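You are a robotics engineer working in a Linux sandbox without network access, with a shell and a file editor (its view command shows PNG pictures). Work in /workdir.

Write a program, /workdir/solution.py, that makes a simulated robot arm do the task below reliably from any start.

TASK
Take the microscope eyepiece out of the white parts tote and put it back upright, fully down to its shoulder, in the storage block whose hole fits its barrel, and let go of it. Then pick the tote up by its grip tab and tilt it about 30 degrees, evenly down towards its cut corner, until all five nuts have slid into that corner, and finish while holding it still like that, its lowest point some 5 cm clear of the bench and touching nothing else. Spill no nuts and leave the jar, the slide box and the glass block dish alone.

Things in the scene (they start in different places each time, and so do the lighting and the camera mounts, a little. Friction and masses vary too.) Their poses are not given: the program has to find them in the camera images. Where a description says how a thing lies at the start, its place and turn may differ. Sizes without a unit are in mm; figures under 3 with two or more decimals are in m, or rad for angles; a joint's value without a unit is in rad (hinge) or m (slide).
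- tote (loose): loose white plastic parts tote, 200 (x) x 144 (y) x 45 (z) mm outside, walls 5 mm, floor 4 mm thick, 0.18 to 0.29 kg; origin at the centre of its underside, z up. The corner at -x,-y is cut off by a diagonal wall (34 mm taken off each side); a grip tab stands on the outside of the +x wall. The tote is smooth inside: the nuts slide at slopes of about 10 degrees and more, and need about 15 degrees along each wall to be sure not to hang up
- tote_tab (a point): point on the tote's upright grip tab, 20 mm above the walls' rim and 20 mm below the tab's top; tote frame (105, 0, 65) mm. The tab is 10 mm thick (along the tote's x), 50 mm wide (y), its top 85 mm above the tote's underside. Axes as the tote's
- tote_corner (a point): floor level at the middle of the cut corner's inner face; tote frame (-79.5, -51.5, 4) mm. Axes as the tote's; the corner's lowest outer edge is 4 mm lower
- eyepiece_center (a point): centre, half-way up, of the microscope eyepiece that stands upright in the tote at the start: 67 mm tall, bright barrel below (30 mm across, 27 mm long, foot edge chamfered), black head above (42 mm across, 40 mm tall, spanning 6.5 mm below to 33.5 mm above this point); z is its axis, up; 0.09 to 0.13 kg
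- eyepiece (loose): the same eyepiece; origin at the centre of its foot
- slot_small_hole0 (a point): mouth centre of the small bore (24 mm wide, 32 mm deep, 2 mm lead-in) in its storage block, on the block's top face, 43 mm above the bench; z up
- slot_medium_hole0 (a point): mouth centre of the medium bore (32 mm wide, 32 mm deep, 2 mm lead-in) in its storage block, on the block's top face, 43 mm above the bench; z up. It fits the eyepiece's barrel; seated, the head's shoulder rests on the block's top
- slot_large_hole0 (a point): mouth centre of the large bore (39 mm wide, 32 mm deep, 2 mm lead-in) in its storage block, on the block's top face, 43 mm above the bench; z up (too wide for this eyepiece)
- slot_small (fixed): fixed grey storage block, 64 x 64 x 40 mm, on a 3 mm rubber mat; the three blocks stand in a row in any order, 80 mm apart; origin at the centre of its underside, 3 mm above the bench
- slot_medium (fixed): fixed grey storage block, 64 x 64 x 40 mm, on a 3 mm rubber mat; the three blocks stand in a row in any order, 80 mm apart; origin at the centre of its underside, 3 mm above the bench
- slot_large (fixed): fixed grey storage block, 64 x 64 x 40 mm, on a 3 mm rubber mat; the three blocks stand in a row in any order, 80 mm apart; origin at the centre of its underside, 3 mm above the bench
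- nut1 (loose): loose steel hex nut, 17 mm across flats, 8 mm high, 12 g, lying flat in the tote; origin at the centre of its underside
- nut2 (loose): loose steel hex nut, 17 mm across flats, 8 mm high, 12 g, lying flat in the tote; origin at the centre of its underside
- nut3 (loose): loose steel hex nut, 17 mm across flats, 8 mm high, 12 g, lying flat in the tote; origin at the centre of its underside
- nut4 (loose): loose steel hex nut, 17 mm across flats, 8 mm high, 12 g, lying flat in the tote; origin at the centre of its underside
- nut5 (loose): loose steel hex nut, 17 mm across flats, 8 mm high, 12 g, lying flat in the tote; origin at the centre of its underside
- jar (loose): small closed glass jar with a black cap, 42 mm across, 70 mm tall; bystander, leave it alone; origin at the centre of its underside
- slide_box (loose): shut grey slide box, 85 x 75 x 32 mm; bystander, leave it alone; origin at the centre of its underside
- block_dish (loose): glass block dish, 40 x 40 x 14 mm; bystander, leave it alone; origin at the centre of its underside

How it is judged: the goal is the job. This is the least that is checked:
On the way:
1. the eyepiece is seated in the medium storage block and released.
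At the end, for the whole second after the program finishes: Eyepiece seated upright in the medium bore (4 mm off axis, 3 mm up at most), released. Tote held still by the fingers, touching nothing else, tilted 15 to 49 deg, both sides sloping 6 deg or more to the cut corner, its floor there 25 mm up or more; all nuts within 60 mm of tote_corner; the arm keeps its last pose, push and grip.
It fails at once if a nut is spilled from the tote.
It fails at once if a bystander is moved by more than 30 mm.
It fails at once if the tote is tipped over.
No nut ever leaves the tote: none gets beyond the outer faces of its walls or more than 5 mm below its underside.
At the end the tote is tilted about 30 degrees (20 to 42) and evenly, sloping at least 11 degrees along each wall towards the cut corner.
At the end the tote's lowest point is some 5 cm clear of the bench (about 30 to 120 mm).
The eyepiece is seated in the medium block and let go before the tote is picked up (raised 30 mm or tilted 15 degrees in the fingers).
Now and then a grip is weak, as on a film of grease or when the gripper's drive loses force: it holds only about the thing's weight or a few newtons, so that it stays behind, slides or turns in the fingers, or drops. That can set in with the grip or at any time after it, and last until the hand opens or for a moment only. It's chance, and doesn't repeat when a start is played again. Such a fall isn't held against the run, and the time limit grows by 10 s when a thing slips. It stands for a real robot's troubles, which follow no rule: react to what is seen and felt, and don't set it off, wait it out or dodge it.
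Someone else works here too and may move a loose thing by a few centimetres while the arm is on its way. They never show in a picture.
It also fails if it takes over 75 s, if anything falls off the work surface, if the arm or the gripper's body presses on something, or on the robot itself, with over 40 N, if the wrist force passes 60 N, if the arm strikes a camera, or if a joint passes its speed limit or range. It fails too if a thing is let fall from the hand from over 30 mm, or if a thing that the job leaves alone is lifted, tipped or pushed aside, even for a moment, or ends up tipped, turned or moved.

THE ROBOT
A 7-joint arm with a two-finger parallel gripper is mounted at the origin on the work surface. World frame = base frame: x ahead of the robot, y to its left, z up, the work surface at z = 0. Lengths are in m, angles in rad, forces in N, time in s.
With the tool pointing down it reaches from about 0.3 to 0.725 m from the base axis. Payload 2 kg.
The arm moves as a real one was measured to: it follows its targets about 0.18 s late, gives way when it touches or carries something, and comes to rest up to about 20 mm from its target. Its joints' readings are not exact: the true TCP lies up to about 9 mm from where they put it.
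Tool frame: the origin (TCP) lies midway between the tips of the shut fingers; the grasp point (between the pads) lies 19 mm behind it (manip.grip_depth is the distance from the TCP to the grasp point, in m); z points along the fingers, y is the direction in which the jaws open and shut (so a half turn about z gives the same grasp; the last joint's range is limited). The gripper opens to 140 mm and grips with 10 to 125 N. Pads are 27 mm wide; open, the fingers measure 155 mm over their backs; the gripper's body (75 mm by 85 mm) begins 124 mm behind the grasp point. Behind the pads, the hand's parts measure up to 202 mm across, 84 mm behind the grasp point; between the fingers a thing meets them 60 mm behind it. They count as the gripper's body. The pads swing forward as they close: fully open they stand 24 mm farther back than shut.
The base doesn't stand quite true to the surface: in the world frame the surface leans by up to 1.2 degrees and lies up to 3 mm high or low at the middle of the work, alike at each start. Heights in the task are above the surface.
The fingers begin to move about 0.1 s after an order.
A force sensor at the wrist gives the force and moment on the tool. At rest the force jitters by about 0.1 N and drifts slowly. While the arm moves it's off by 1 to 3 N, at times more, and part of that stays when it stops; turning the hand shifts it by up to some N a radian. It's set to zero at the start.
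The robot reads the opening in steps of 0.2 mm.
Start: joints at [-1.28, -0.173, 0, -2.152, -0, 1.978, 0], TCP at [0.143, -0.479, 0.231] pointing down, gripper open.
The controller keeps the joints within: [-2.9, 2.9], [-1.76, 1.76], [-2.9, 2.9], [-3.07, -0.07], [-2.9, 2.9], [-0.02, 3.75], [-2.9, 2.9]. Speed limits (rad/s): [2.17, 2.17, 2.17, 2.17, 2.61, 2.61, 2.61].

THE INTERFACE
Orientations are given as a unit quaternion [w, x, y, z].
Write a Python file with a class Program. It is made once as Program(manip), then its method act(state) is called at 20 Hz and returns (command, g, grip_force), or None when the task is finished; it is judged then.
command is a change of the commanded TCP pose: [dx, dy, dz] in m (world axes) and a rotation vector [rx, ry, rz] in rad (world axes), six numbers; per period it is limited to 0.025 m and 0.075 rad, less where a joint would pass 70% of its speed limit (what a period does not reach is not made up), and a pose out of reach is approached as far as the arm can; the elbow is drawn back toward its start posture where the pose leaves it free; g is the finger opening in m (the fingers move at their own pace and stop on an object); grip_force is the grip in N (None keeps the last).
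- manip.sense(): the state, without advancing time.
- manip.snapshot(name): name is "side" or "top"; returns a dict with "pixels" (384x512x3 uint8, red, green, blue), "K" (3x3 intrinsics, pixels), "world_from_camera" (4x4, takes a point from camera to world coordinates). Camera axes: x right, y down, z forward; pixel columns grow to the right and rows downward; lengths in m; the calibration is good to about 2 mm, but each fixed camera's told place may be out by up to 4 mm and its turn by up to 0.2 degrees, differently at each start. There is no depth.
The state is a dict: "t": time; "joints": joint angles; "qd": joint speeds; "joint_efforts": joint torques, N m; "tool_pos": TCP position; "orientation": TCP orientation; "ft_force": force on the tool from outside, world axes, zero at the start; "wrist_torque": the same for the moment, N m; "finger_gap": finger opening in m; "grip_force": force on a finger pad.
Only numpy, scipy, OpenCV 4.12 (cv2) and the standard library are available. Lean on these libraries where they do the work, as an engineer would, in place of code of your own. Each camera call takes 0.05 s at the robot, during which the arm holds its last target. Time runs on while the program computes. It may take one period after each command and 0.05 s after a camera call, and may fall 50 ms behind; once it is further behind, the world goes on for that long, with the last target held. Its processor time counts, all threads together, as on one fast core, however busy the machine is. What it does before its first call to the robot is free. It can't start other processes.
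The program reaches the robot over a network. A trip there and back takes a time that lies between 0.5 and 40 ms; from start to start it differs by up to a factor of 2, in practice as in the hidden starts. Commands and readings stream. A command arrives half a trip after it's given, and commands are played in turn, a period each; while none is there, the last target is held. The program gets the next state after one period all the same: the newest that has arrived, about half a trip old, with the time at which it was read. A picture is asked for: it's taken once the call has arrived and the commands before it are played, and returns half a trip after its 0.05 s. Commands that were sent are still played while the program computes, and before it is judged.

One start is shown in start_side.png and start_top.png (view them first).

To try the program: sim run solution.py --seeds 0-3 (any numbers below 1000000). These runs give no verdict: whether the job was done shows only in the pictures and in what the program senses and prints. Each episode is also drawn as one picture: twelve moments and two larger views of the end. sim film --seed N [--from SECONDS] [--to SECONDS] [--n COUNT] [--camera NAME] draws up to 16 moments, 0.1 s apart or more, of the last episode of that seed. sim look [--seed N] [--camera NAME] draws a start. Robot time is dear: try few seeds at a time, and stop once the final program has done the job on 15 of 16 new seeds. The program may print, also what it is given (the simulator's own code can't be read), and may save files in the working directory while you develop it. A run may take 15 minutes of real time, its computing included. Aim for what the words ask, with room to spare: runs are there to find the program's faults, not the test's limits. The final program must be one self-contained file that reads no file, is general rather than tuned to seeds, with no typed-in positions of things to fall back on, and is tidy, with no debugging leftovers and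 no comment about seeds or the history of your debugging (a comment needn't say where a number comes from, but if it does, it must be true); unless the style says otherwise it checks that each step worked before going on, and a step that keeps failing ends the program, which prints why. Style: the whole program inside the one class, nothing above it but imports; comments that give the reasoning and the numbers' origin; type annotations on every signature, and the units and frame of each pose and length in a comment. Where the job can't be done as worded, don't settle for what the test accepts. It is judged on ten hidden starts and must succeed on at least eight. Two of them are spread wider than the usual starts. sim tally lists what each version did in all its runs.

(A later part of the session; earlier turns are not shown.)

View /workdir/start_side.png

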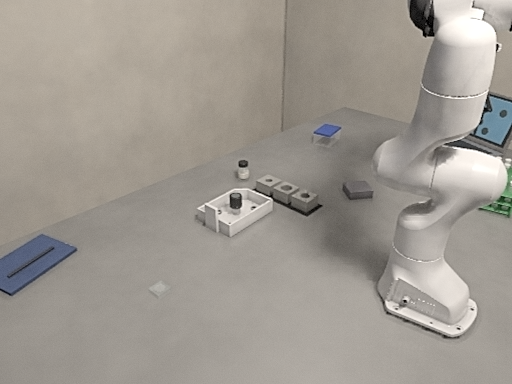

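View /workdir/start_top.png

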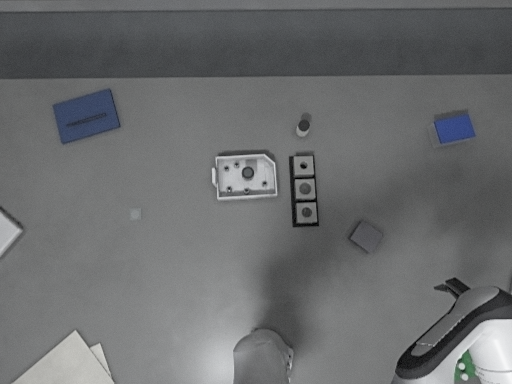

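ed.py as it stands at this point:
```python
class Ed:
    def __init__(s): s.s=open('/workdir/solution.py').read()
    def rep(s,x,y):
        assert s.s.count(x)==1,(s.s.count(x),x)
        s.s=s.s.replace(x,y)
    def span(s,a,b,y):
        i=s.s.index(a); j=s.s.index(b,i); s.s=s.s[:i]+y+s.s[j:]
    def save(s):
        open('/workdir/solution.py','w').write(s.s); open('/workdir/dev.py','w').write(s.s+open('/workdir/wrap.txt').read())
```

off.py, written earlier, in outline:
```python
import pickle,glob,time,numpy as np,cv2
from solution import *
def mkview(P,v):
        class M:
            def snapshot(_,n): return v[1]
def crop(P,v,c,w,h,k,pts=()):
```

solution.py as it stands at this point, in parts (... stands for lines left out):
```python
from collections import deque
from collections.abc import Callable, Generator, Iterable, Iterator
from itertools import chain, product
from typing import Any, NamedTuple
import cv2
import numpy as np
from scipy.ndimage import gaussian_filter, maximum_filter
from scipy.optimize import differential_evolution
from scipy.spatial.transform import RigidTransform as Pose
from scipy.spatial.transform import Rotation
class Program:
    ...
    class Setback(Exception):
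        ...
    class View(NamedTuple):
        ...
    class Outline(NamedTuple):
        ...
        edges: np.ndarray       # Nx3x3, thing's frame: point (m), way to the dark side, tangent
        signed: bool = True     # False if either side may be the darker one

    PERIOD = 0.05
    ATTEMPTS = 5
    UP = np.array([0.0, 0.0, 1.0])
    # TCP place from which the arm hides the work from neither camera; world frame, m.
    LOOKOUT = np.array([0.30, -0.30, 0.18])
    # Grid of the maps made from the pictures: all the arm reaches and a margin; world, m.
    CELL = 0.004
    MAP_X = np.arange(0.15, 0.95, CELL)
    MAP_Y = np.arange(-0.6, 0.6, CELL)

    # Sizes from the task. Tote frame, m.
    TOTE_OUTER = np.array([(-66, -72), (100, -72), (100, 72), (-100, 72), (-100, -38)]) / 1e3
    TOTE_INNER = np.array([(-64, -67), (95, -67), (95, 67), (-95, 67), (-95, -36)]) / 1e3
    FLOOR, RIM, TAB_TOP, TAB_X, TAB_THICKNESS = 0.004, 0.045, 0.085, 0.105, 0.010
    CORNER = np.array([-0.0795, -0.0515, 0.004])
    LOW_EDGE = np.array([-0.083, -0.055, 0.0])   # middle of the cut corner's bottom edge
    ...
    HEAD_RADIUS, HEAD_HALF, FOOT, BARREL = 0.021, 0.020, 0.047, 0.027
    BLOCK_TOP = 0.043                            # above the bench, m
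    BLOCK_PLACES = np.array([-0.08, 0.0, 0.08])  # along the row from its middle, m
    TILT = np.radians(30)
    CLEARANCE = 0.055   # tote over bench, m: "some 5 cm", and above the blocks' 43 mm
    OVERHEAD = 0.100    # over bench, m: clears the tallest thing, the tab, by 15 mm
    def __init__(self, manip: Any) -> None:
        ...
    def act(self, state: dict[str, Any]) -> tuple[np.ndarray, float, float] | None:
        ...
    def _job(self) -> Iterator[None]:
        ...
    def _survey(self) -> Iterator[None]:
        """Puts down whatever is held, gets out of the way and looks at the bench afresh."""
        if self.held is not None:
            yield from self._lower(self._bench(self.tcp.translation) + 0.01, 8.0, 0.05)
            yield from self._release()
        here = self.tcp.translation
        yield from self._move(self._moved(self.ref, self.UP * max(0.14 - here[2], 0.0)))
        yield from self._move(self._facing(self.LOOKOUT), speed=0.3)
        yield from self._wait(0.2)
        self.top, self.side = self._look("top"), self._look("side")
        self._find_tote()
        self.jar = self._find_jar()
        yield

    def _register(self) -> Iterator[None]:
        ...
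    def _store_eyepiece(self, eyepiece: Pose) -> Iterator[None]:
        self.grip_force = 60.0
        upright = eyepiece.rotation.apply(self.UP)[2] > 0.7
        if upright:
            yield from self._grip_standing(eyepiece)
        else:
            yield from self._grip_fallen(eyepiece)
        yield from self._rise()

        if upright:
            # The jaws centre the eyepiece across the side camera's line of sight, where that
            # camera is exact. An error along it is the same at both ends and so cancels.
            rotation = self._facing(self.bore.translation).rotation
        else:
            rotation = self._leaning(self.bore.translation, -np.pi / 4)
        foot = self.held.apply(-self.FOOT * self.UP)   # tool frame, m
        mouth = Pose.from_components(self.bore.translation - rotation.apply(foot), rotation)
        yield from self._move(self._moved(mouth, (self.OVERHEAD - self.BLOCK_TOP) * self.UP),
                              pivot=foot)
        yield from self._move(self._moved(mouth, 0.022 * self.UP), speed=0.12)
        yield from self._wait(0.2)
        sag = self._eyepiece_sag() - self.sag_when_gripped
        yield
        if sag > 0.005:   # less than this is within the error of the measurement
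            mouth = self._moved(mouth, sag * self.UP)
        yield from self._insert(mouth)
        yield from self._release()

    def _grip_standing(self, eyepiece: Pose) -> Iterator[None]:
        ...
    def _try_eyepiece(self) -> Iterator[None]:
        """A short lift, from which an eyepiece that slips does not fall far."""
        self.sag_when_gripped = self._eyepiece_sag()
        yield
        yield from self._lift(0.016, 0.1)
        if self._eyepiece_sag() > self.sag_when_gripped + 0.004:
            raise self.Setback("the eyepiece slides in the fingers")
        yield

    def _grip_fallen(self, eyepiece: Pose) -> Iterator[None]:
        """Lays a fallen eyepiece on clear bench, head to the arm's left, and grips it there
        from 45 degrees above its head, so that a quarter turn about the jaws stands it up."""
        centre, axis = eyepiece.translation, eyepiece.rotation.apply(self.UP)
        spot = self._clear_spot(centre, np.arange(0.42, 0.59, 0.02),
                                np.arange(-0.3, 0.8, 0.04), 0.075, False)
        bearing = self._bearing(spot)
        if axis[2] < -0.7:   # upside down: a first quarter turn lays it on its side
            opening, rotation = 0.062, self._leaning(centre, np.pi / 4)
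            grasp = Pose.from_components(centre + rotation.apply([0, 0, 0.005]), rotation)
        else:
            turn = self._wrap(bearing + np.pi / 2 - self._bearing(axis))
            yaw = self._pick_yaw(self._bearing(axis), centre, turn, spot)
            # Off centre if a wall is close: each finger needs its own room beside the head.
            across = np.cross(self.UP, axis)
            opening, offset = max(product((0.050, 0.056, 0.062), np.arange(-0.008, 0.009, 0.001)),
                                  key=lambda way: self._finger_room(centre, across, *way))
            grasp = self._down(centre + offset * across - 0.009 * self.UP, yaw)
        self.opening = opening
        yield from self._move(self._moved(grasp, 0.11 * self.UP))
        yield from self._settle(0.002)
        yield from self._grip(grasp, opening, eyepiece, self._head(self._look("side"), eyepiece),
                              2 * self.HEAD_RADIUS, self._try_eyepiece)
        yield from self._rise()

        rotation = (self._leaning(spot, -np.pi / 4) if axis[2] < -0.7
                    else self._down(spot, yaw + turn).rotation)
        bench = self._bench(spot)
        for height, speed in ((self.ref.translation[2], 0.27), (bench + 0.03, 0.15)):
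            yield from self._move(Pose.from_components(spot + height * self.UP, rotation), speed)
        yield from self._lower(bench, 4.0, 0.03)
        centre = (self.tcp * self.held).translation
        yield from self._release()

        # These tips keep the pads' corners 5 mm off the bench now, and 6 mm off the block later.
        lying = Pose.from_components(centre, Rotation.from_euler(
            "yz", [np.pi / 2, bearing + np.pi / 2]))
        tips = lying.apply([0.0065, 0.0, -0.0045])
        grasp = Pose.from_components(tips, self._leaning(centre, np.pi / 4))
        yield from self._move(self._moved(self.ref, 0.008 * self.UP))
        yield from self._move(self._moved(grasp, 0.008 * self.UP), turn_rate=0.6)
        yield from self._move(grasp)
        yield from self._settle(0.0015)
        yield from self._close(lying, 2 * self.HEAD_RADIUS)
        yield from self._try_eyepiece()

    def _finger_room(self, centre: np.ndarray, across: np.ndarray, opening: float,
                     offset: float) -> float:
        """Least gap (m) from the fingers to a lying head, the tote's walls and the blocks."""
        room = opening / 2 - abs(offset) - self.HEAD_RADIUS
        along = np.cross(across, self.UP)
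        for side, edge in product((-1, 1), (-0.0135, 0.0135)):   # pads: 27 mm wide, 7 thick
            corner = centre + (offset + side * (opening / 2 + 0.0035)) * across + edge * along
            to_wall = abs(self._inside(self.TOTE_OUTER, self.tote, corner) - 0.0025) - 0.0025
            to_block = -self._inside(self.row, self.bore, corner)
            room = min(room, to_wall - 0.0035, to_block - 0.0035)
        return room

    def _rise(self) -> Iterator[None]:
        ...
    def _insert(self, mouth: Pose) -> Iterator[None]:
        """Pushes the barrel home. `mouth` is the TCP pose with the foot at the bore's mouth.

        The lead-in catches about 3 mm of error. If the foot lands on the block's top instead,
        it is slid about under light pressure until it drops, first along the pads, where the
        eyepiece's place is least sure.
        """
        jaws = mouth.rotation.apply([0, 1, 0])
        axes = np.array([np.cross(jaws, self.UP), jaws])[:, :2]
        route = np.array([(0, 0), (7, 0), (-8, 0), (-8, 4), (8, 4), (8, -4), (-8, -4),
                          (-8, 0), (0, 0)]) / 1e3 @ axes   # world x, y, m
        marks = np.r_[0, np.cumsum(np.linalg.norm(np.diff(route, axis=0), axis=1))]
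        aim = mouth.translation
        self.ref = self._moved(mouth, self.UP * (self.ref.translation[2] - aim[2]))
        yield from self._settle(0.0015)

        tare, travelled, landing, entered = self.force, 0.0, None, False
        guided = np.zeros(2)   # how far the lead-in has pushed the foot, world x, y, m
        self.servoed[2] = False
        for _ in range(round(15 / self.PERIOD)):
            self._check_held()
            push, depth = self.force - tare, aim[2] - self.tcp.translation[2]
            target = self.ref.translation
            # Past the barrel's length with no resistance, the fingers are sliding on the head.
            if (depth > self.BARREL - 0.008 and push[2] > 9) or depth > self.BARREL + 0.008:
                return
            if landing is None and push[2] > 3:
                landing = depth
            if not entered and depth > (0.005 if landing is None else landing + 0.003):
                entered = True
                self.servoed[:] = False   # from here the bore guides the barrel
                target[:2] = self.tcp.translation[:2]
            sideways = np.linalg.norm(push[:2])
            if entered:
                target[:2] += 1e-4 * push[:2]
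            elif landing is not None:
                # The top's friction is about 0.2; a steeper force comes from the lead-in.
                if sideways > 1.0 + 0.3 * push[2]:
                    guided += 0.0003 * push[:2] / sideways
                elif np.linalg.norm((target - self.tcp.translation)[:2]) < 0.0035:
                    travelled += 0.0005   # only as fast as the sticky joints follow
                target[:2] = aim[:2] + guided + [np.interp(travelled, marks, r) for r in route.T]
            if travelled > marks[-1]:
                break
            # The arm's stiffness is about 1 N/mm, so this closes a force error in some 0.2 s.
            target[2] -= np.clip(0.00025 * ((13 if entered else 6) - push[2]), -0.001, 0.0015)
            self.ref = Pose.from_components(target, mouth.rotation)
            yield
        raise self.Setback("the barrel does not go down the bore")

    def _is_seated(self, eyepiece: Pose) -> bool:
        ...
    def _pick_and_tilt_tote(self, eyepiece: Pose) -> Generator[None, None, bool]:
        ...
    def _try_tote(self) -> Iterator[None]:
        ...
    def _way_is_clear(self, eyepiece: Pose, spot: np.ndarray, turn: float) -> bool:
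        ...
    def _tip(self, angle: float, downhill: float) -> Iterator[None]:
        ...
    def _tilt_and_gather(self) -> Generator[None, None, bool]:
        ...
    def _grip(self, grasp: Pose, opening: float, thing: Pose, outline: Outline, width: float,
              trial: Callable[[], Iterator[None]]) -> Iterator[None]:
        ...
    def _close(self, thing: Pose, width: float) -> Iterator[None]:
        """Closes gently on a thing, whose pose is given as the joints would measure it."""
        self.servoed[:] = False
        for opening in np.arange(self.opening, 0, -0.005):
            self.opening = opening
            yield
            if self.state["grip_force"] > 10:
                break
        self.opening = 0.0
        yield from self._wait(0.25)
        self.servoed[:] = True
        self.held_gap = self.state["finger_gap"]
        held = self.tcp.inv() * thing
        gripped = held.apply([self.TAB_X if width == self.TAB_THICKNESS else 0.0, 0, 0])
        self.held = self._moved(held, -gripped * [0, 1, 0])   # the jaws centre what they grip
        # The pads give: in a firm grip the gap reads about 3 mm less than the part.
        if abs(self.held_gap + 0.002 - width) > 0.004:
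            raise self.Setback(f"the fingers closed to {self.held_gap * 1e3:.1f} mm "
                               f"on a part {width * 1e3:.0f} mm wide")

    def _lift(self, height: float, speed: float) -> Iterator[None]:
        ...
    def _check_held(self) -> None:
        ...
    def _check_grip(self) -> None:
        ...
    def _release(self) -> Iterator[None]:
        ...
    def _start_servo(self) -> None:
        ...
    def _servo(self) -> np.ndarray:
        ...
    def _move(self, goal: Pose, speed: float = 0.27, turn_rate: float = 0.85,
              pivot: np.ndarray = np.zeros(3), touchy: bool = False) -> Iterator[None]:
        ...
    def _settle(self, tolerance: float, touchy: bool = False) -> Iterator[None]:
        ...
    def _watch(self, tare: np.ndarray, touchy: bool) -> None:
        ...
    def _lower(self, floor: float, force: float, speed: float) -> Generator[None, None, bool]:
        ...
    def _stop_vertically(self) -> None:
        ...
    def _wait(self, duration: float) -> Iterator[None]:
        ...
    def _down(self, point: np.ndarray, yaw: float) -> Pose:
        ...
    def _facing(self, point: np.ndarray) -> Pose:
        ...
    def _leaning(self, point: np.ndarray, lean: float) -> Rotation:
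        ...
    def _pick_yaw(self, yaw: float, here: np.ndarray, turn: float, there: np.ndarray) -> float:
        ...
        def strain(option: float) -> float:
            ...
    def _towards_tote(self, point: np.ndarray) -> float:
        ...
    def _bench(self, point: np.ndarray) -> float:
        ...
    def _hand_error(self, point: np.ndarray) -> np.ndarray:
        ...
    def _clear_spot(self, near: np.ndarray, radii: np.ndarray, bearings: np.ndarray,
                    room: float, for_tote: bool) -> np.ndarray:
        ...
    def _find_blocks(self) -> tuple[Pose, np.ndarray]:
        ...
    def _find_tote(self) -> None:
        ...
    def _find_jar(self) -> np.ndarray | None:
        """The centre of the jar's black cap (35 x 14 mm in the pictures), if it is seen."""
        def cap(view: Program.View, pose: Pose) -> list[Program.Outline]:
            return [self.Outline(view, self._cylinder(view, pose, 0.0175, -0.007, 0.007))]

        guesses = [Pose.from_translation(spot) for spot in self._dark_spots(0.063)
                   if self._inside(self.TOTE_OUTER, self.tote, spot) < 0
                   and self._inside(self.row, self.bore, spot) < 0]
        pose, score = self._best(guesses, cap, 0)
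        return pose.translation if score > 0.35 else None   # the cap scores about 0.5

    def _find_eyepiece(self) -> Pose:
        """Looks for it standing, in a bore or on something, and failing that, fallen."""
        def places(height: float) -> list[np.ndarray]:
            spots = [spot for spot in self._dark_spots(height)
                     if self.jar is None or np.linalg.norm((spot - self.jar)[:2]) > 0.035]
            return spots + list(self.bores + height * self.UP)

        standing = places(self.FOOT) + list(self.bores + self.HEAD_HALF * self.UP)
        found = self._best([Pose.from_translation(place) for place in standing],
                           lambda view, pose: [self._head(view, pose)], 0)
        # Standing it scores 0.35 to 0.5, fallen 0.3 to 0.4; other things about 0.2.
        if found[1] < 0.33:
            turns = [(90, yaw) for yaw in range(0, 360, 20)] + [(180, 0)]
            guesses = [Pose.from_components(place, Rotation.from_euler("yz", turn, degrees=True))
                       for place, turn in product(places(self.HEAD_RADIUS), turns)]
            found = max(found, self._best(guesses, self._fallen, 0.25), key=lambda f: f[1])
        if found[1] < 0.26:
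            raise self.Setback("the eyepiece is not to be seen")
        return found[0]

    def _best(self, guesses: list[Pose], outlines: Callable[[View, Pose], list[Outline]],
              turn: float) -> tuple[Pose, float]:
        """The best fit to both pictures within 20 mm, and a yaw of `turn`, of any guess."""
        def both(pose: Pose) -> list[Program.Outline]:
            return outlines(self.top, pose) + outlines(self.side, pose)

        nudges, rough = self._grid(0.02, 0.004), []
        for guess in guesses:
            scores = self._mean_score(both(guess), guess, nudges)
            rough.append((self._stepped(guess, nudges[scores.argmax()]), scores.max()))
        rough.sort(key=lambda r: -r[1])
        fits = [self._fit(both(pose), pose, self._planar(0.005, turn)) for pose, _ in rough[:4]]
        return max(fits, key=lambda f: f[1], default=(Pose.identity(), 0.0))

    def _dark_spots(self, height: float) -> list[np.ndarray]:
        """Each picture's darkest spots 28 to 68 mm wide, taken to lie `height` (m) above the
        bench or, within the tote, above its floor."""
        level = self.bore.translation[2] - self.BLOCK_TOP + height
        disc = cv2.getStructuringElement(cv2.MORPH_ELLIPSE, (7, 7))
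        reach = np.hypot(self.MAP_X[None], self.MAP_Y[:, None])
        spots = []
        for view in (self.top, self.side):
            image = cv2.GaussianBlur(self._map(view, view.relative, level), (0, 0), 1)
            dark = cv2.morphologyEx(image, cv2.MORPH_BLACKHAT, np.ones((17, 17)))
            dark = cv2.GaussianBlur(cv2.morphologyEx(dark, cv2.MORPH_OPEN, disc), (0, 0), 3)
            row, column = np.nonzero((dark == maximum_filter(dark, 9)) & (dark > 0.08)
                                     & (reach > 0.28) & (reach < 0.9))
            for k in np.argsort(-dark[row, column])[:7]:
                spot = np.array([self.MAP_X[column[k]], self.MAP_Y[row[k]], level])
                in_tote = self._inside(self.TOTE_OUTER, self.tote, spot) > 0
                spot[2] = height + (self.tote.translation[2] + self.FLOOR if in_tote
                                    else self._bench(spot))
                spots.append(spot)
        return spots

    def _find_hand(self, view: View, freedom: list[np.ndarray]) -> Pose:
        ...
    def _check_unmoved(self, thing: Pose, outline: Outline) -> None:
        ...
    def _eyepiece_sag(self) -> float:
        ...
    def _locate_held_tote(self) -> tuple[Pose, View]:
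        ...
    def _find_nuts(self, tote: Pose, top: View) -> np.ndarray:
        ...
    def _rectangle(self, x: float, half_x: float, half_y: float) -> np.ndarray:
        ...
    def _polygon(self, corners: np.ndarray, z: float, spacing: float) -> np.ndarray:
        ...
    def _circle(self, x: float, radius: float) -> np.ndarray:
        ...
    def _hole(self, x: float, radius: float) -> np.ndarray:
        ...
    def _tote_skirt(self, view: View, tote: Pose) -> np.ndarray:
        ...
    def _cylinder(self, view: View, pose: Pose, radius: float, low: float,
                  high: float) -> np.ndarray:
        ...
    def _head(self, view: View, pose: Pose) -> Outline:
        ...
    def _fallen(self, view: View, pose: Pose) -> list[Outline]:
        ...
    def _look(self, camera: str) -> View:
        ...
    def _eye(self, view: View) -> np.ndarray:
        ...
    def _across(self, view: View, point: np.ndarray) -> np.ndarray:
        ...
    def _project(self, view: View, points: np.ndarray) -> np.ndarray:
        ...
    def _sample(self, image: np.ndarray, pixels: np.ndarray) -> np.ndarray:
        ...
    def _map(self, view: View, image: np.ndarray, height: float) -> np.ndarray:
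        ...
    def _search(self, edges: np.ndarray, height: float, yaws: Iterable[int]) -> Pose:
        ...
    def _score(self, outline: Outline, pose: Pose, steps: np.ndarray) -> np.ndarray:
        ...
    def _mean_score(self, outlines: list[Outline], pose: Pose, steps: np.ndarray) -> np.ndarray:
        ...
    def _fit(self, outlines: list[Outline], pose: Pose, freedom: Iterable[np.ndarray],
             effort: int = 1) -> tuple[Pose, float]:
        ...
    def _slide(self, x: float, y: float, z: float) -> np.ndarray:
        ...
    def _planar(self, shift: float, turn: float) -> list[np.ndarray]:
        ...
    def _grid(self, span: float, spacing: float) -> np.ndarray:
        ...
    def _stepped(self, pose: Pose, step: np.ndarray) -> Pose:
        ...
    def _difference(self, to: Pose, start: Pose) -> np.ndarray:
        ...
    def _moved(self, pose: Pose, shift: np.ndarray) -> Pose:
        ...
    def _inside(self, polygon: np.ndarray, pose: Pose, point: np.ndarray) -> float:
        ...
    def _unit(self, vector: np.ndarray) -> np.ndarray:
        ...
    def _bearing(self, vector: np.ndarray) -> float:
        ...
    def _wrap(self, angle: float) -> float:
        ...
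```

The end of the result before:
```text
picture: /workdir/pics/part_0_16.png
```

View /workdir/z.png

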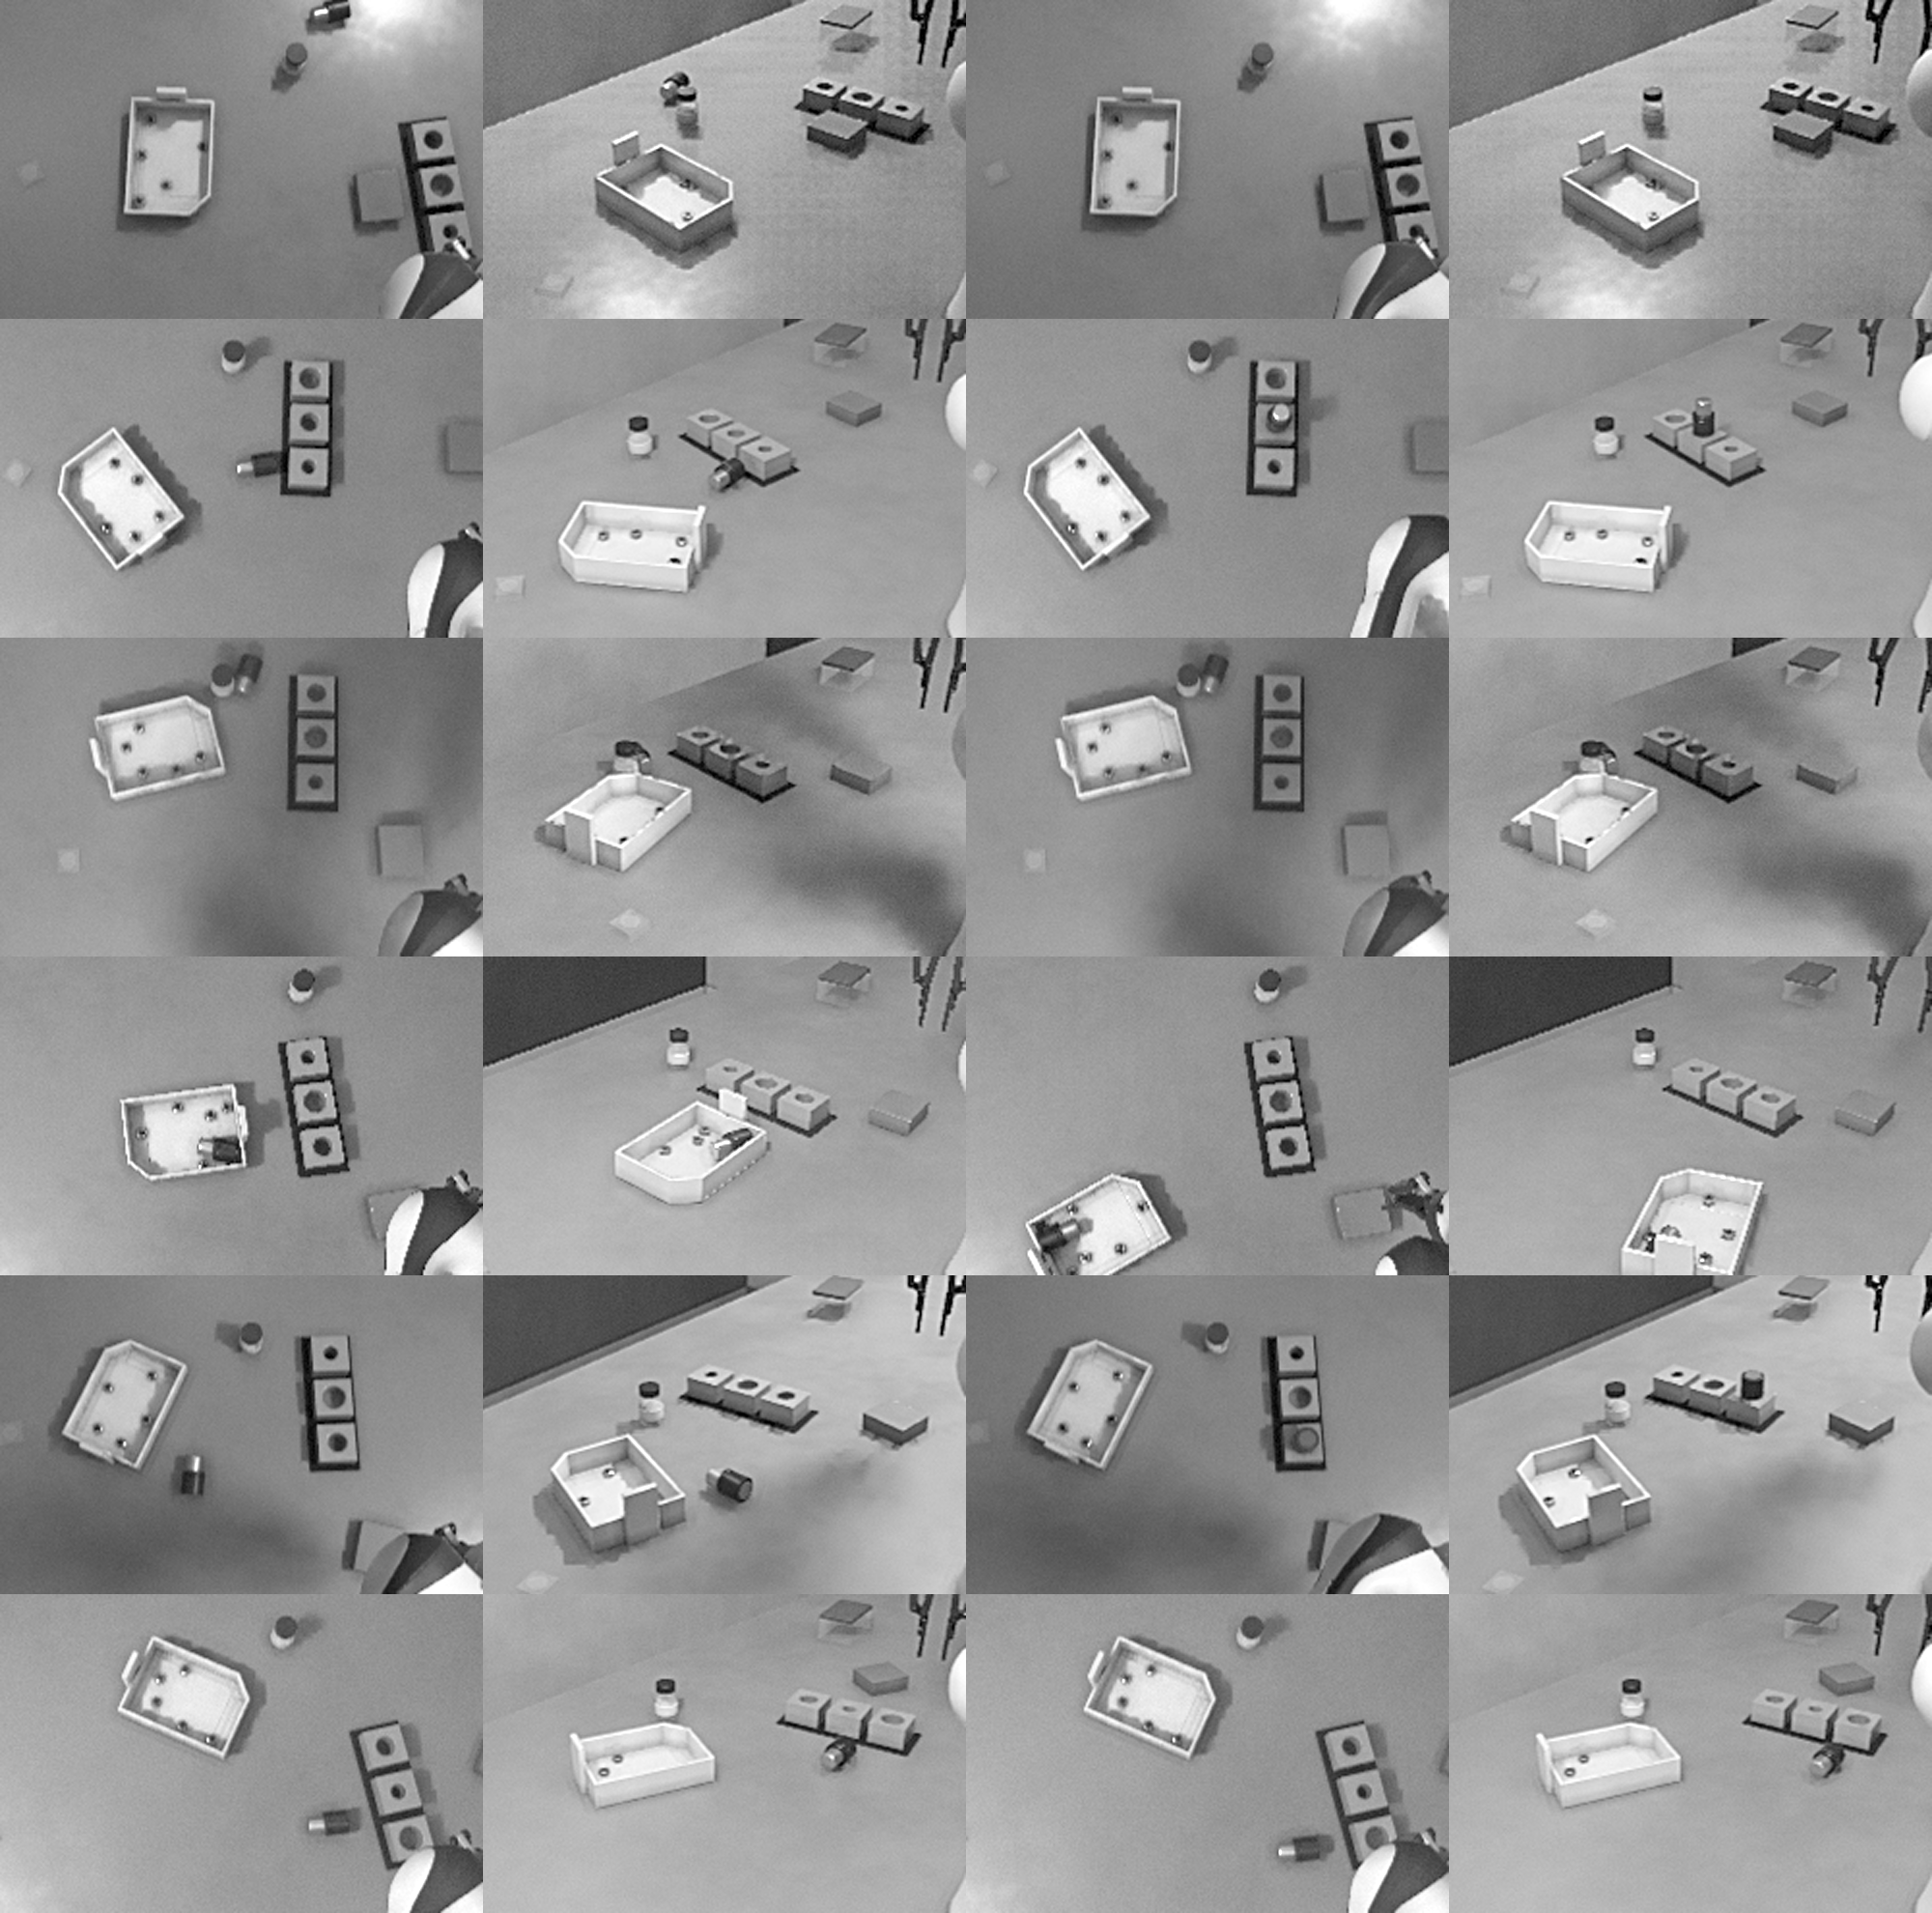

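```bash
cd /workdir; python3 - <<'E'
from ed import *
e=Ed()
e.rep("LOOKOUT = np.array([0.30, -0.30, 0.18])","LOOKOUT = np.array([0.19, -0.41, 0.21])")
e.rep('''        yield from self._wait(0.2)
        self.top, self.side''','''        yield from self._wait(0.25)
        self.top, self.side''')
e.rep('''        # The pads give: in a firm grip the gap reads about 3 mm less than the part.
        if abs(self.held_gap + 0.002 - width) > 0.004:''','''        # The pads give: in a firm grip the gap reads 3 to 4 mm less than the part.
        if not width - 0.006 < self.held_gap < width + 0.0005:''')
e.rep("(depth > self.BARREL - 0.008 and","(depth > self.BARREL - 0.011 and")
e.rep('''        yield from self._try_eyepiece()
''','''        yield from self._lift(0.016, 0.1)
''')
e.span("        yield from self._wait(0.2)\n        sag =","        yield from self._insert(mouth)",'''        if upright:   # leaning, the black fingers hide the head's outline
            yield from self._wait(0.2)
            sag = self._eyepiece_sag() - self.sag_when_gripped
            yield
            if sag > 0.005:   # less than this is within the error of the measurement
                mouth = self._moved(mouth, sag * self.UP)
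''')
e.rep('''            to_wall = abs(self._inside(self.TOTE_OUTER, self.tote, corner) - 0.0025) - 0.0025
''','''            to_wall = (self._inside(self.TOTE_INNER, self.tote, corner) if in_tote
                       else -self._inside(self.TOTE_OUTER, self.tote, corner))
''')
e.rep('''        along = np.cross(across, self.UP)
''','''        along = np.cross(across, self.UP)
        in_tote = self._inside(self.TOTE_OUTER, self.tote, centre) > 0
''')
e.rep('''            grasp = self._down(centre + offset''','''            if self._finger_room(centre, across, opening, offset) < -0.002:
                raise self.Setback("the eyepiece lies too close to a wall for the fingers")
            grasp = self._down(centre + offset''')
e.span("    def _find_eyepiece","    def _dark_spots",'''    def _find_eyepiece(self) -> Pose:
        """Looks for it standing, in a bore or on something, and failing that, fallen."""
        def spots(height: float) -> list[np.ndarray]:
            return [spot for spot in self._dark_spots(height)
                    if self.jar is None or np.linalg.norm((spot - self.jar)[:2]) > 0.035]

        places = [*spots(self.FOOT), *(self.bores + self.FOOT * self.UP),
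                  *(self.bores + self.HEAD_HALF * self.UP)]
        found = self._matches([Pose.from_translation(place) for place in places],
                              lambda view, pose: [self._head(view, pose)], 0, 4)
        # Standing it scores 0.35 to 0.5, fallen 0.3 to 0.4, and other things less.
        if found[0][1] < 0.33:
            turns = [(90, yaw) for yaw in range(0, 360, 20)] + [(180, 0)]
            guesses = [Pose.from_components(spot, Rotation.from_euler("yz", turn, degrees=True))
                       for spot, turn in product(spots(self.HEAD_RADIUS), turns)]
            found += self._matches(guesses, self._fallen, 0.25, 6, self._has_room)
        pose, score = max(found, key=lambda f: f[1])
        if score < 0.29:
            raise self.Setback("the eyepiece is not to be seen")
        return pose

    def _has_room(self, eyepiece: Pose) -> bool:
        """Whether a fallen eyepiece could lie so: not within a block, nor across a tote wall."""
        axis = eyepiece.apply(np.outer(np.linspace(-0.04, 0.012, 6), self.UP))
        return all(self._inside(self.row, self.bore, point) < 0
                   and abs(self._inside(self.TOTE_INNER, self.tote, point)) > 0.005
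                   for point in axis)

    def _matches(self, guesses: list[Pose], outlines: Callable[[View, Pose], list[Outline]],
                 turn: float, count: int,
                 possible: Callable[[Pose], bool] | None = None) -> list[tuple[Pose, float]]:
        """The `count` best fits to both pictures, with their scores and the best first, within
        20 mm and a yaw of `turn` of the guesses."""
        def both(pose: Pose) -> list[Program.Outline]:
            return outlines(self.top, pose) + outlines(self.side, pose)

        nudges, rough = self._grid(0.02, 0.004), []
        for guess in guesses:
            scores = self._mean_score(both(guess), guess, nudges)
            pose = self._stepped(guess, nudges[scores.argmax()])
            if possible is None or possible(pose):
                rough.append((pose, scores.max()))
        rough.sort(key=lambda r: -r[1])
        return sorted((self._fit(both(pose), pose, self._planar(0.005, turn))
                       for pose, _ in rough[:count]), key=lambda f: -f[1])

''')
e.rep('''        pose, score = self._best(guesses, cap, 0)
        return pose.translation if score > 0.35 else None   # the cap scores about 0.5
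''','''        found = self._matches(guesses, cap, 0, 3)
        # The cap scores about 0.5, other things up to 0.33.
        return found[0][0].translation if found and found[0][1] > 0.38 else None
''')
e.save()
E
cat > a14.py <<'E'
from off import *
import sys
ims=[]
for f in 'r8997018026 r9007798244 r9001761593 r9014371896 r9060257452 r9040431360'.split():
    L,V,F=pickle.load(open(f'd/{f}.pkl','rb')); P=Program(None); P.shift=V[3][3]
    P.top,P.side=mkview(P,V[0]),mkview(P,V[1]); P.bore,_=P._find_blocks(); P.bore=Pose.from_matrix([x for x in F if x[0]=='_register'][-1][3])
    P.bores=P.bore.apply([(P.row[:,0].mean()+x,0,0) for x in P.BLOCK_PLACES]); P._find_tote(); P.anchor=P.tote.translation
    for k in [k for k,v in enumerate(V) if v[4]=='_survey' and v[0]=='top'][:2]:
        P.top,P.side=mkview(P,V[k]),mkview(P,V[k+1]); P._find_tote(); P.jar=P._find_jar()
        try: e=P._find_eyepiece()
        except P.Setback: print(f,'none'); ims.append(np.zeros((300,600,3),np.uint8)); continue
        print(f,e.translation*1e3,e.rotation.apply(P.UP))
        ims.append(np.hstack([crop(P,v,e.translation,50,50,6,[e.apply(o.edges[:,0]) for o in P._fallen(v,e)]) for v in(P.top,P.side)]))
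cv2.imwrite('z.png',np.vstack([np.hstack(ims[i:i+3]) for i in range(0,12,3)]))
E
python3 a14.py; python3 off.py | cut -c1-50 | grep -v first; (cat dev.py; sed s/@/tote/ inj.txt) > dev2.py; sim run dev2.py --seeds 18-23 | grep -v -e drawn -e _sag -e printed
```

View /workdir/z.png

```text
r8997018026 [ 759.7 -177.6   20. ] [ 0.2 -1.   0. ]
r8997018026 [ 539.3 -312.7   21.4] [1.  0.2 0. ]
r9007798244 [524.7 -57.   17.7] [-0.1  1.   0. ]
r9007798244 [ 588.1 -147.9   61.5] [0. 0. 1.]
r9001761593 none
r9001761593 none
r9014371896 [442.9   8.8  20.3] [ 0. -1.  0.]
r9014371896 [316.3 264.8  20.6] [ 0.  0. -1.]
r9060257452 [408.5  61.7  14.6] [-1.  -0.1  0. ]
r9060257452 [403.9 132.5  13.2] [-1.  -0.1  0. ]
r9040431360 [ 384.2 -181.6   20.2] [ 0.2 -1.   0. ]
r9040431360 none
   [318.  -64.8  19.5] [-0.4 -0.9  0. ] 0.51 0.51 
   [619.2 104.5  16. ] [1.  0.1 0. ] 0.54 0.33 0.1
   [578.7 -47.3  18. ] [-0.7 -0.7 -0. ] 0.54 0.22 
   [482.9 194.2  16.9] [0.3 0.9 0. ] 0.52 0.24 0.2
   [605.   28.9  18.8] [-0.6 -0.8  0. ] 0.54 0.21 
   [451.4  19.6  20.7] [-0.8 -0.6  0. ] 0.53 0.54 
   [ 562.7 -203.1   63. ] [0. 0. 1.] 0.54 0.54 0.1
   [ 416.5 -190.7   63. ] [0. 0. 1.] 0.54 0.54 0.2
   [ 368.7 -168.8   20.2] [ 0.  0. -1.] 0.56 0.56 
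   [603.7 -87.1  63. ] [0. 0. 1.] 0.58 0.28 0.29 0
seed 18: ran (56.28 s, 2.58 s of it while the program computed)
  peaks (forces smoothed over 0.04 s; joint_speed as a share of its limit): {'wrist_N': 10.49, 'joint_speed': 0.41}
    5.21 tote [539.1 197.3  -5.3] 2.82 0.338
    5.21 eye [528.1 179.7  45.7] [0. 0. 1.] over tote 51 vs bore [ 49.3 492.    2.2] [45.4 45.4 13.8 13.3] jar True
    11.91 closed 38.6 59.7 q7 1.05
    19.89 insert took 3.35 [-2.1 -0.1 25.3] [-2.6  1.5  8.2]
    22.39 tote [539.5 197.2  -5.7] 2.95 0.33
    22.68 eye [ 480.1 -313.2   63.5] [0. 0. 1.] over tote 69.2 vs bore [ 1.3 -0.9 20. ] [45.1 25.2 26.1 24.3] jar True
    22.68 spot [461.2 240.1   0. ] 165 clear True
    29.50 closed 6.52 98 q7 1.87
    30.55 held [-8.1 -7.3  0.1] [-0.2  0.1  1.5] 0.239 slopes [ 0.3 -0.2] low 50.8
    32.33 INJECT [-0.  0. -1.]
    32.42 !!WEAK
    Tote, try 1, 32.7 s: it dropped out of the fingers
    36.27 tote [525.4 209.4  -6.2] 35.1 0.307
    36.55 spot [451.3 258.4   0. ] 135 clear True
    43.65 closed 6.52 98.3 q7 1.41
    44.70 held [-3.5 -7.  -0.8] [-0.  -0.1  1.6] 0.307 slopes [ 0.6 -0.2] low 47.7
    51.29 held [-14.3  10.9  -5.6] [3.7 1.2 0.6] 0.202 slopes [19.7 20. ] low 48
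    54.23 held [-0.1  0.1 -0.8] [-0.1  0.6 -0.2] 0.187 slopes [21.2 20.9] low 53.3
    54.23 NUTS [-37.6 -20.7  -5.6  18.1  35.8]
    Done at 54.2 s: eyepiece seated, tote tilted, nuts in its corner
    d/r9218228626.pkl
seed 19: ran (53.13 s, 2.58 s of it while the program computed)
  peaks (forces smoothed over 0.04 s; joint_speed as a share of its limit): {'wrist_N': 10.66, 'joint_speed': 0.41}
    5.39 tote [531.7  63.4  -5.7] -3.32 0.354
    5.39 eye [561.   76.9  45.3] [0. 0. 1.] over tote 51 vs bore [175.5 281.6   3.4] [42.3 42.3 17.1 15.9] jar True
    10.37 closed 38.6 59.7 q7 0.904
    19.37 insert took 5.1 [-4.4  0.2 25.8] [-1.   0.4  9. ]
    21.77 tote [531.2  63.2  -5.7] -3.31 0.352
    22.03 eye [ 385.1 -201.3   61.9] [0. 0. 1.] over tote 67.5 vs bore [-0.4  3.3 20. ] [37.8 25.3 20.3 17.5] jar True
    22.03 spot [509.6 103.3   0. ] 155 clear True
    28.82 closed 6.33 97.9 q7 1.75
    29.87 held [-5.2 -0.9 -2. ] [-1.1 -0.5  1.7] 0.216 slopes [ 1.  -1.1] low 53.5
    31.49 INJECT [ 0.  0. -1.]
    31.59 !!WEAK
    Tote, try 1, 31.8 s: it dropped out of the fingers
    35.04 tote [529.5  72.2  -4.9] 26.9 0.349
    35.31 spot [490.   99.3   0. ] 125 clear True
    41.29 closed 6.33 98.3 q7 1.33
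    42.34 held [-0.3 -1.6 -3.6] [-0.3 -1.1  1.9] 0.268 slopes [ 1.4 -0.9] low 51.1
    48.64 held [  4.    8.2 -16.3] [2.4 1.1 0.6] 0.162 slopes [19.8 21.8] low 35.8
    51.09 held [-9.8  8.   6.5] [ 1.4 -0.5 -0. ] 0.176 slopes [21.  19.6] low 63.9
    51.09 NUTS [-31.5 -16.3  16.   19.   34.8]
    Done at 51.1 s: eyepiece seated, tote tilted, nuts in its corner
    d/r9217758647.pkl
seed 20: ran (56.85 s, 2.48 s of it while the program computed)
  peaks (forces smoothed over 0.04 s; joint_speed as a share of its limit): {'wrist_N': 11.6, 'joint_speed': 0.49}
    5.22 tote [481.9 199.4  -9.1] -38.7 0.307
    5.22 eye [461.6 213.5  41.9] [0. 0. 1.] over tote 51 vs bore [ 38.6 465.8  -0.7] [53.4 53.4 10.5 10.2] jar True
    11.90 closed 38.6 59.6 q7 1.14
    19.00 insert took 2.6 [-1.2 -0.3 24.9] [-2.7  1.9  9.1]
    21.40 tote [482.1 199.2  -8.8] -38.6 0.323
    21.70 eye [ 424.2 -252.5   62.6] [0. 0. 1.] over tote 71.5 vs bore [ 1.2 -0.2 20. ] [41.1 23.4 19.5 11.2] jar True
    21.70 spot [470.5 221.5   0. ] -156 clear True
    28.88 closed 6.52 98 q7 -0.64
    29.93 held [-10.3   4.   -1.8] [-0.7  0.   1.7] 0.229 slopes [ 0.4 -0.1] low 54.8
    31.61 INJECT [-0. -0. -1.]
    31.71 !!WEAK
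    Tote, try 1, 32.0 s: it dropped out of the fingers
    34.91 tote [466.9 207.7  -8.9] -67.7 0.272
    35.21 spot [479.  202.5   0. ] -129 clear True
    42.27 closed 6.52 98.5 q7 -0.161
    42.27 !!WEAK
    Gripping again, 42.3 s: the grip has faded to 44 N
    45.09 closed 6.52 99.1 q7 -0.17
    46.14 held [-7.7  5.6 -1.8] [0.3 0.4 1.5] 0.2 slopes [-0.1 -0.2] low 54.9
    52.59 held [-12.4   7.7  -4.6] [2.3 1.4 1.1] 0.182 slopes [19.5 21.8] low 47.7
    54.87 held [-0.1  0.6  1.1] [ 0.4  0.1 -0.4] 0.184 slopes [20.9 20.4] low 55.7
    54.87 NUTS [-22.3  -7.6  19.2  24.2  37.3]
    Done at 54.9 s: eyepiece seated, tote tilted, nuts in its corner
    d/r9219536429.pkl
seed 21: ran (66.99 s, 4.21 s of it while the program computed)
  peaks (forces smoothed over 0.04 s; joint_speed as a share of its limit): {'wrist_N': 10.68, 'joint_speed': 0.48}
    6.67 tote [575.1 115.2  -4.2] -76.4 0.369
    6.67 eye [585.7 107.8  46.8] [0. 0. 1.] over tote 51 vs bore [-56.9 372.7   3.4] [39.5 39.5 11.8 12. ] jar True
    11.68 closed 38.7 59.3 q7 0.922
    19.42 insert took 3.6 [-2.3  1.5 25.7] [-2.4  1.4  8.9]
    22.47 tote [575.3 115.3  -4.2] -76.5 0.339
    22.76 eye [ 641.6 -267.1   63.5] [0. 0. 1.] over tote 67.7 vs bore [-1.  -2.1 20. ] [39.3 23.7 23.4 21.3] jar True
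    22.76 spot [509.6 103.3   0. ] -132 clear True
    29.48 closed 6.52 98.3 q7 -0.177
    30.52 held [-4.6  2.1  0.5] [0.6 0.6 1.5] 0.199 slopes [-0.6  0. ] low 56.4
    32.24 INJECT [-0. -0. -1.]
    32.34 !!WEAK
    Tote, try 1, 32.6 s: it dropped out of the fingers
    35.24 tote [550.5 119.1  -3.8] -108 0.315
    35.53 spot [509.6 103.3   0. ] -100 clear True
    42.33 closed 6.52 98.4 q7 0.373
    43.38 held [-3.8  1.   0.1] [0.2 0.4 1. ] 0.229 slopes [0.2 0.1] low 54.7
    49.18 held [-8.8  3.6 -2.2] [2.1 1.8 1.5] 0.212 slopes [20.2 22.5] low 48.3
    51.38 held [ 0.1  0.3 -0.1] [0.1 0.1 0. ] 0.197 slopes [20.6 20.8] low 56
    51.38 NUTS [-36.6  11.6  28.3  42.6]
    55.81 held [-0.2  0.6  0.3] [-0.2 -0.3 -0.4] 0.199 slopes [20.1 20.8] low 56.4
    55.81 NUTS [12.7 30.  39.7]
    60.48 held [-0.2  0.2  0. ] [0.2 0.  0.3] 0.198 slopes [20.6 20.6] low 55.4
    60.48 NUTS [-37.6  10.7  28.3]
    64.94 held [ 1.1 -0.6 -0.6] [ 0.1  0.2 -0.2] 0.197 slopes [21.  20.4] low 54.4
    64.94 NUTS [-46.7 -23.7 -16.6  29.2  44.3]
    Done at 64.9 s: eyepiece seated, tote tilted, nuts in its corner
    d/r9239492337.pkl
seed 22: ran (39.61 s, 2.03 s of it while the program computed)
  peaks (forces smoothed over 0.04 s; joint_speed as a share of its limit): {'wrist_N': 8.56, 'joint_speed': 0.37}
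    5.55 tote [541.7  90.   -5.4] 82 0.271
    5.55 eye [547.6  64.5  45.6] [0. 0. 1.] over tote 51 vs bore [136.  210.5   4.6] [42.3 42.3 13.6 11.3] jar True
    10.74 closed 38.7 59.2 q7 0.894
    19.41 insert took 5 [-3.5  1.9 26.8] [ 0.1 -1.8 11.4]
    22.01 tote [541.9  90.   -5.6] 82 0.245
    22.27 eye [ 409.  -145.9   61. ] [0. 0. 1.] over tote 66.6 vs bore [-2.6  0.1 20. ] [41.6 27.2 23.9 13.6] jar True
    22.27 spot [422.9 121.6   0. ] 74.1 clear True
    28.38 closed 6.52 97.9 q7 0.525
    29.43 held [ 2.6  3.3 -2.3] [-0.2  0.2  1.1] 0.206 slopes [ 0.6 -0.1] low 48.2
    34.68 held [-4.8 11.7 -6.3] [2.4 0.4 1.2] 0.223 slopes [19.1 21.4] low 47.1
    36.35 INJECT [-0.4 -0.2 -0.9]
    36.45 !!WEAK
    37.50 held [ -3.5   7.4 -13.9] [ 3.1 -1.1 -0.8] 0.219 slopes [21.5 17.6] low 44.8
    37.50 NUTS [-26.7 -21.1  18.2  22.4  41.1]
    Done at 37.5 s: eyepiece seated, tote tilted, nuts in its corner
    d/r9260373136.pkl
seed 23: ran (57.24 s, 2.57 s of it while the program computed)
  peaks (forces smoothed over 0.04 s; joint_speed as a share of its limit): {'wrist_N': 8.05, 'joint_speed': 0.5}
    5.77 tote [522.5 177.   -6.7] -92.1 0.4
    5.77 eye [516.8 156.7  44.3] [0. 0. 1.] over tote 51 vs bore [ 65.4 263.    3.7] [38.9 38.9 15.1 13.4] jar True
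    11.68 closed 40.9 17.6 q7 1.02
    Gripping again, 11.8 s: the grip has faded to 13 N
    13.78 closed 38.6 60 q7 1.01
    21.33 insert took 3.8 [-2.3  0.2 26.6] [-3.6 -0.4 14.3]
    24.13 tote [522.9 177.1  -6.8] -92.1 0.364
    24.43 eye [ 449.7 -106.2   60.6] [0. 0. 1.] over tote 67.4 vs bore [-1.7  0.1 20. ] [44.9 28.5 27.3 15.5] jar True
    24.43 spot [493.6 163.6   0. ] -110 clear True
    31.45 closed 6.7 98.4 q7 0.196
    32.50 held [-2.5  1.5 -1.1] [ 0.5 -0.   2.7] 0.205 slopes [-0.4  0.4] low 54.1
    36.40 INJECT [-0. -0. -1.]
    36.50 !!WEAK
    Tote, try 1, 36.8 s: it dropped out of the fingers
    39.75 tote [478.3 168.2  -5.8] 164 0.374
    40.04 spot [493.6 163.6   0. ] -5.44 clear True
    47.99 closed 6.33 98.4 q7 -0.808
    49.04 held [-6.1  1.1 -2.1] [-0.4  0.7  1.7] 0.248 slopes [0.1 0.3] low 52.4
    52.78 held [-8.4  5.9 -5. ] [1.2 1.8 1.8] 0.228 slopes [19.8 23. ] low 45.7
    55.18 held [ 0.8 -0.4 -0.7] [ 0.2  0.3 -0.5] 0.231 slopes [20.8 20.9] low 55.5
    55.18 NUTS [-45.8 -27.3 -11.7  15.6  35.8]
    Done at 55.2 s: eyepiece seated, tote tilted, nuts in its corner
    d/r9278752200.pkl
6 run
```

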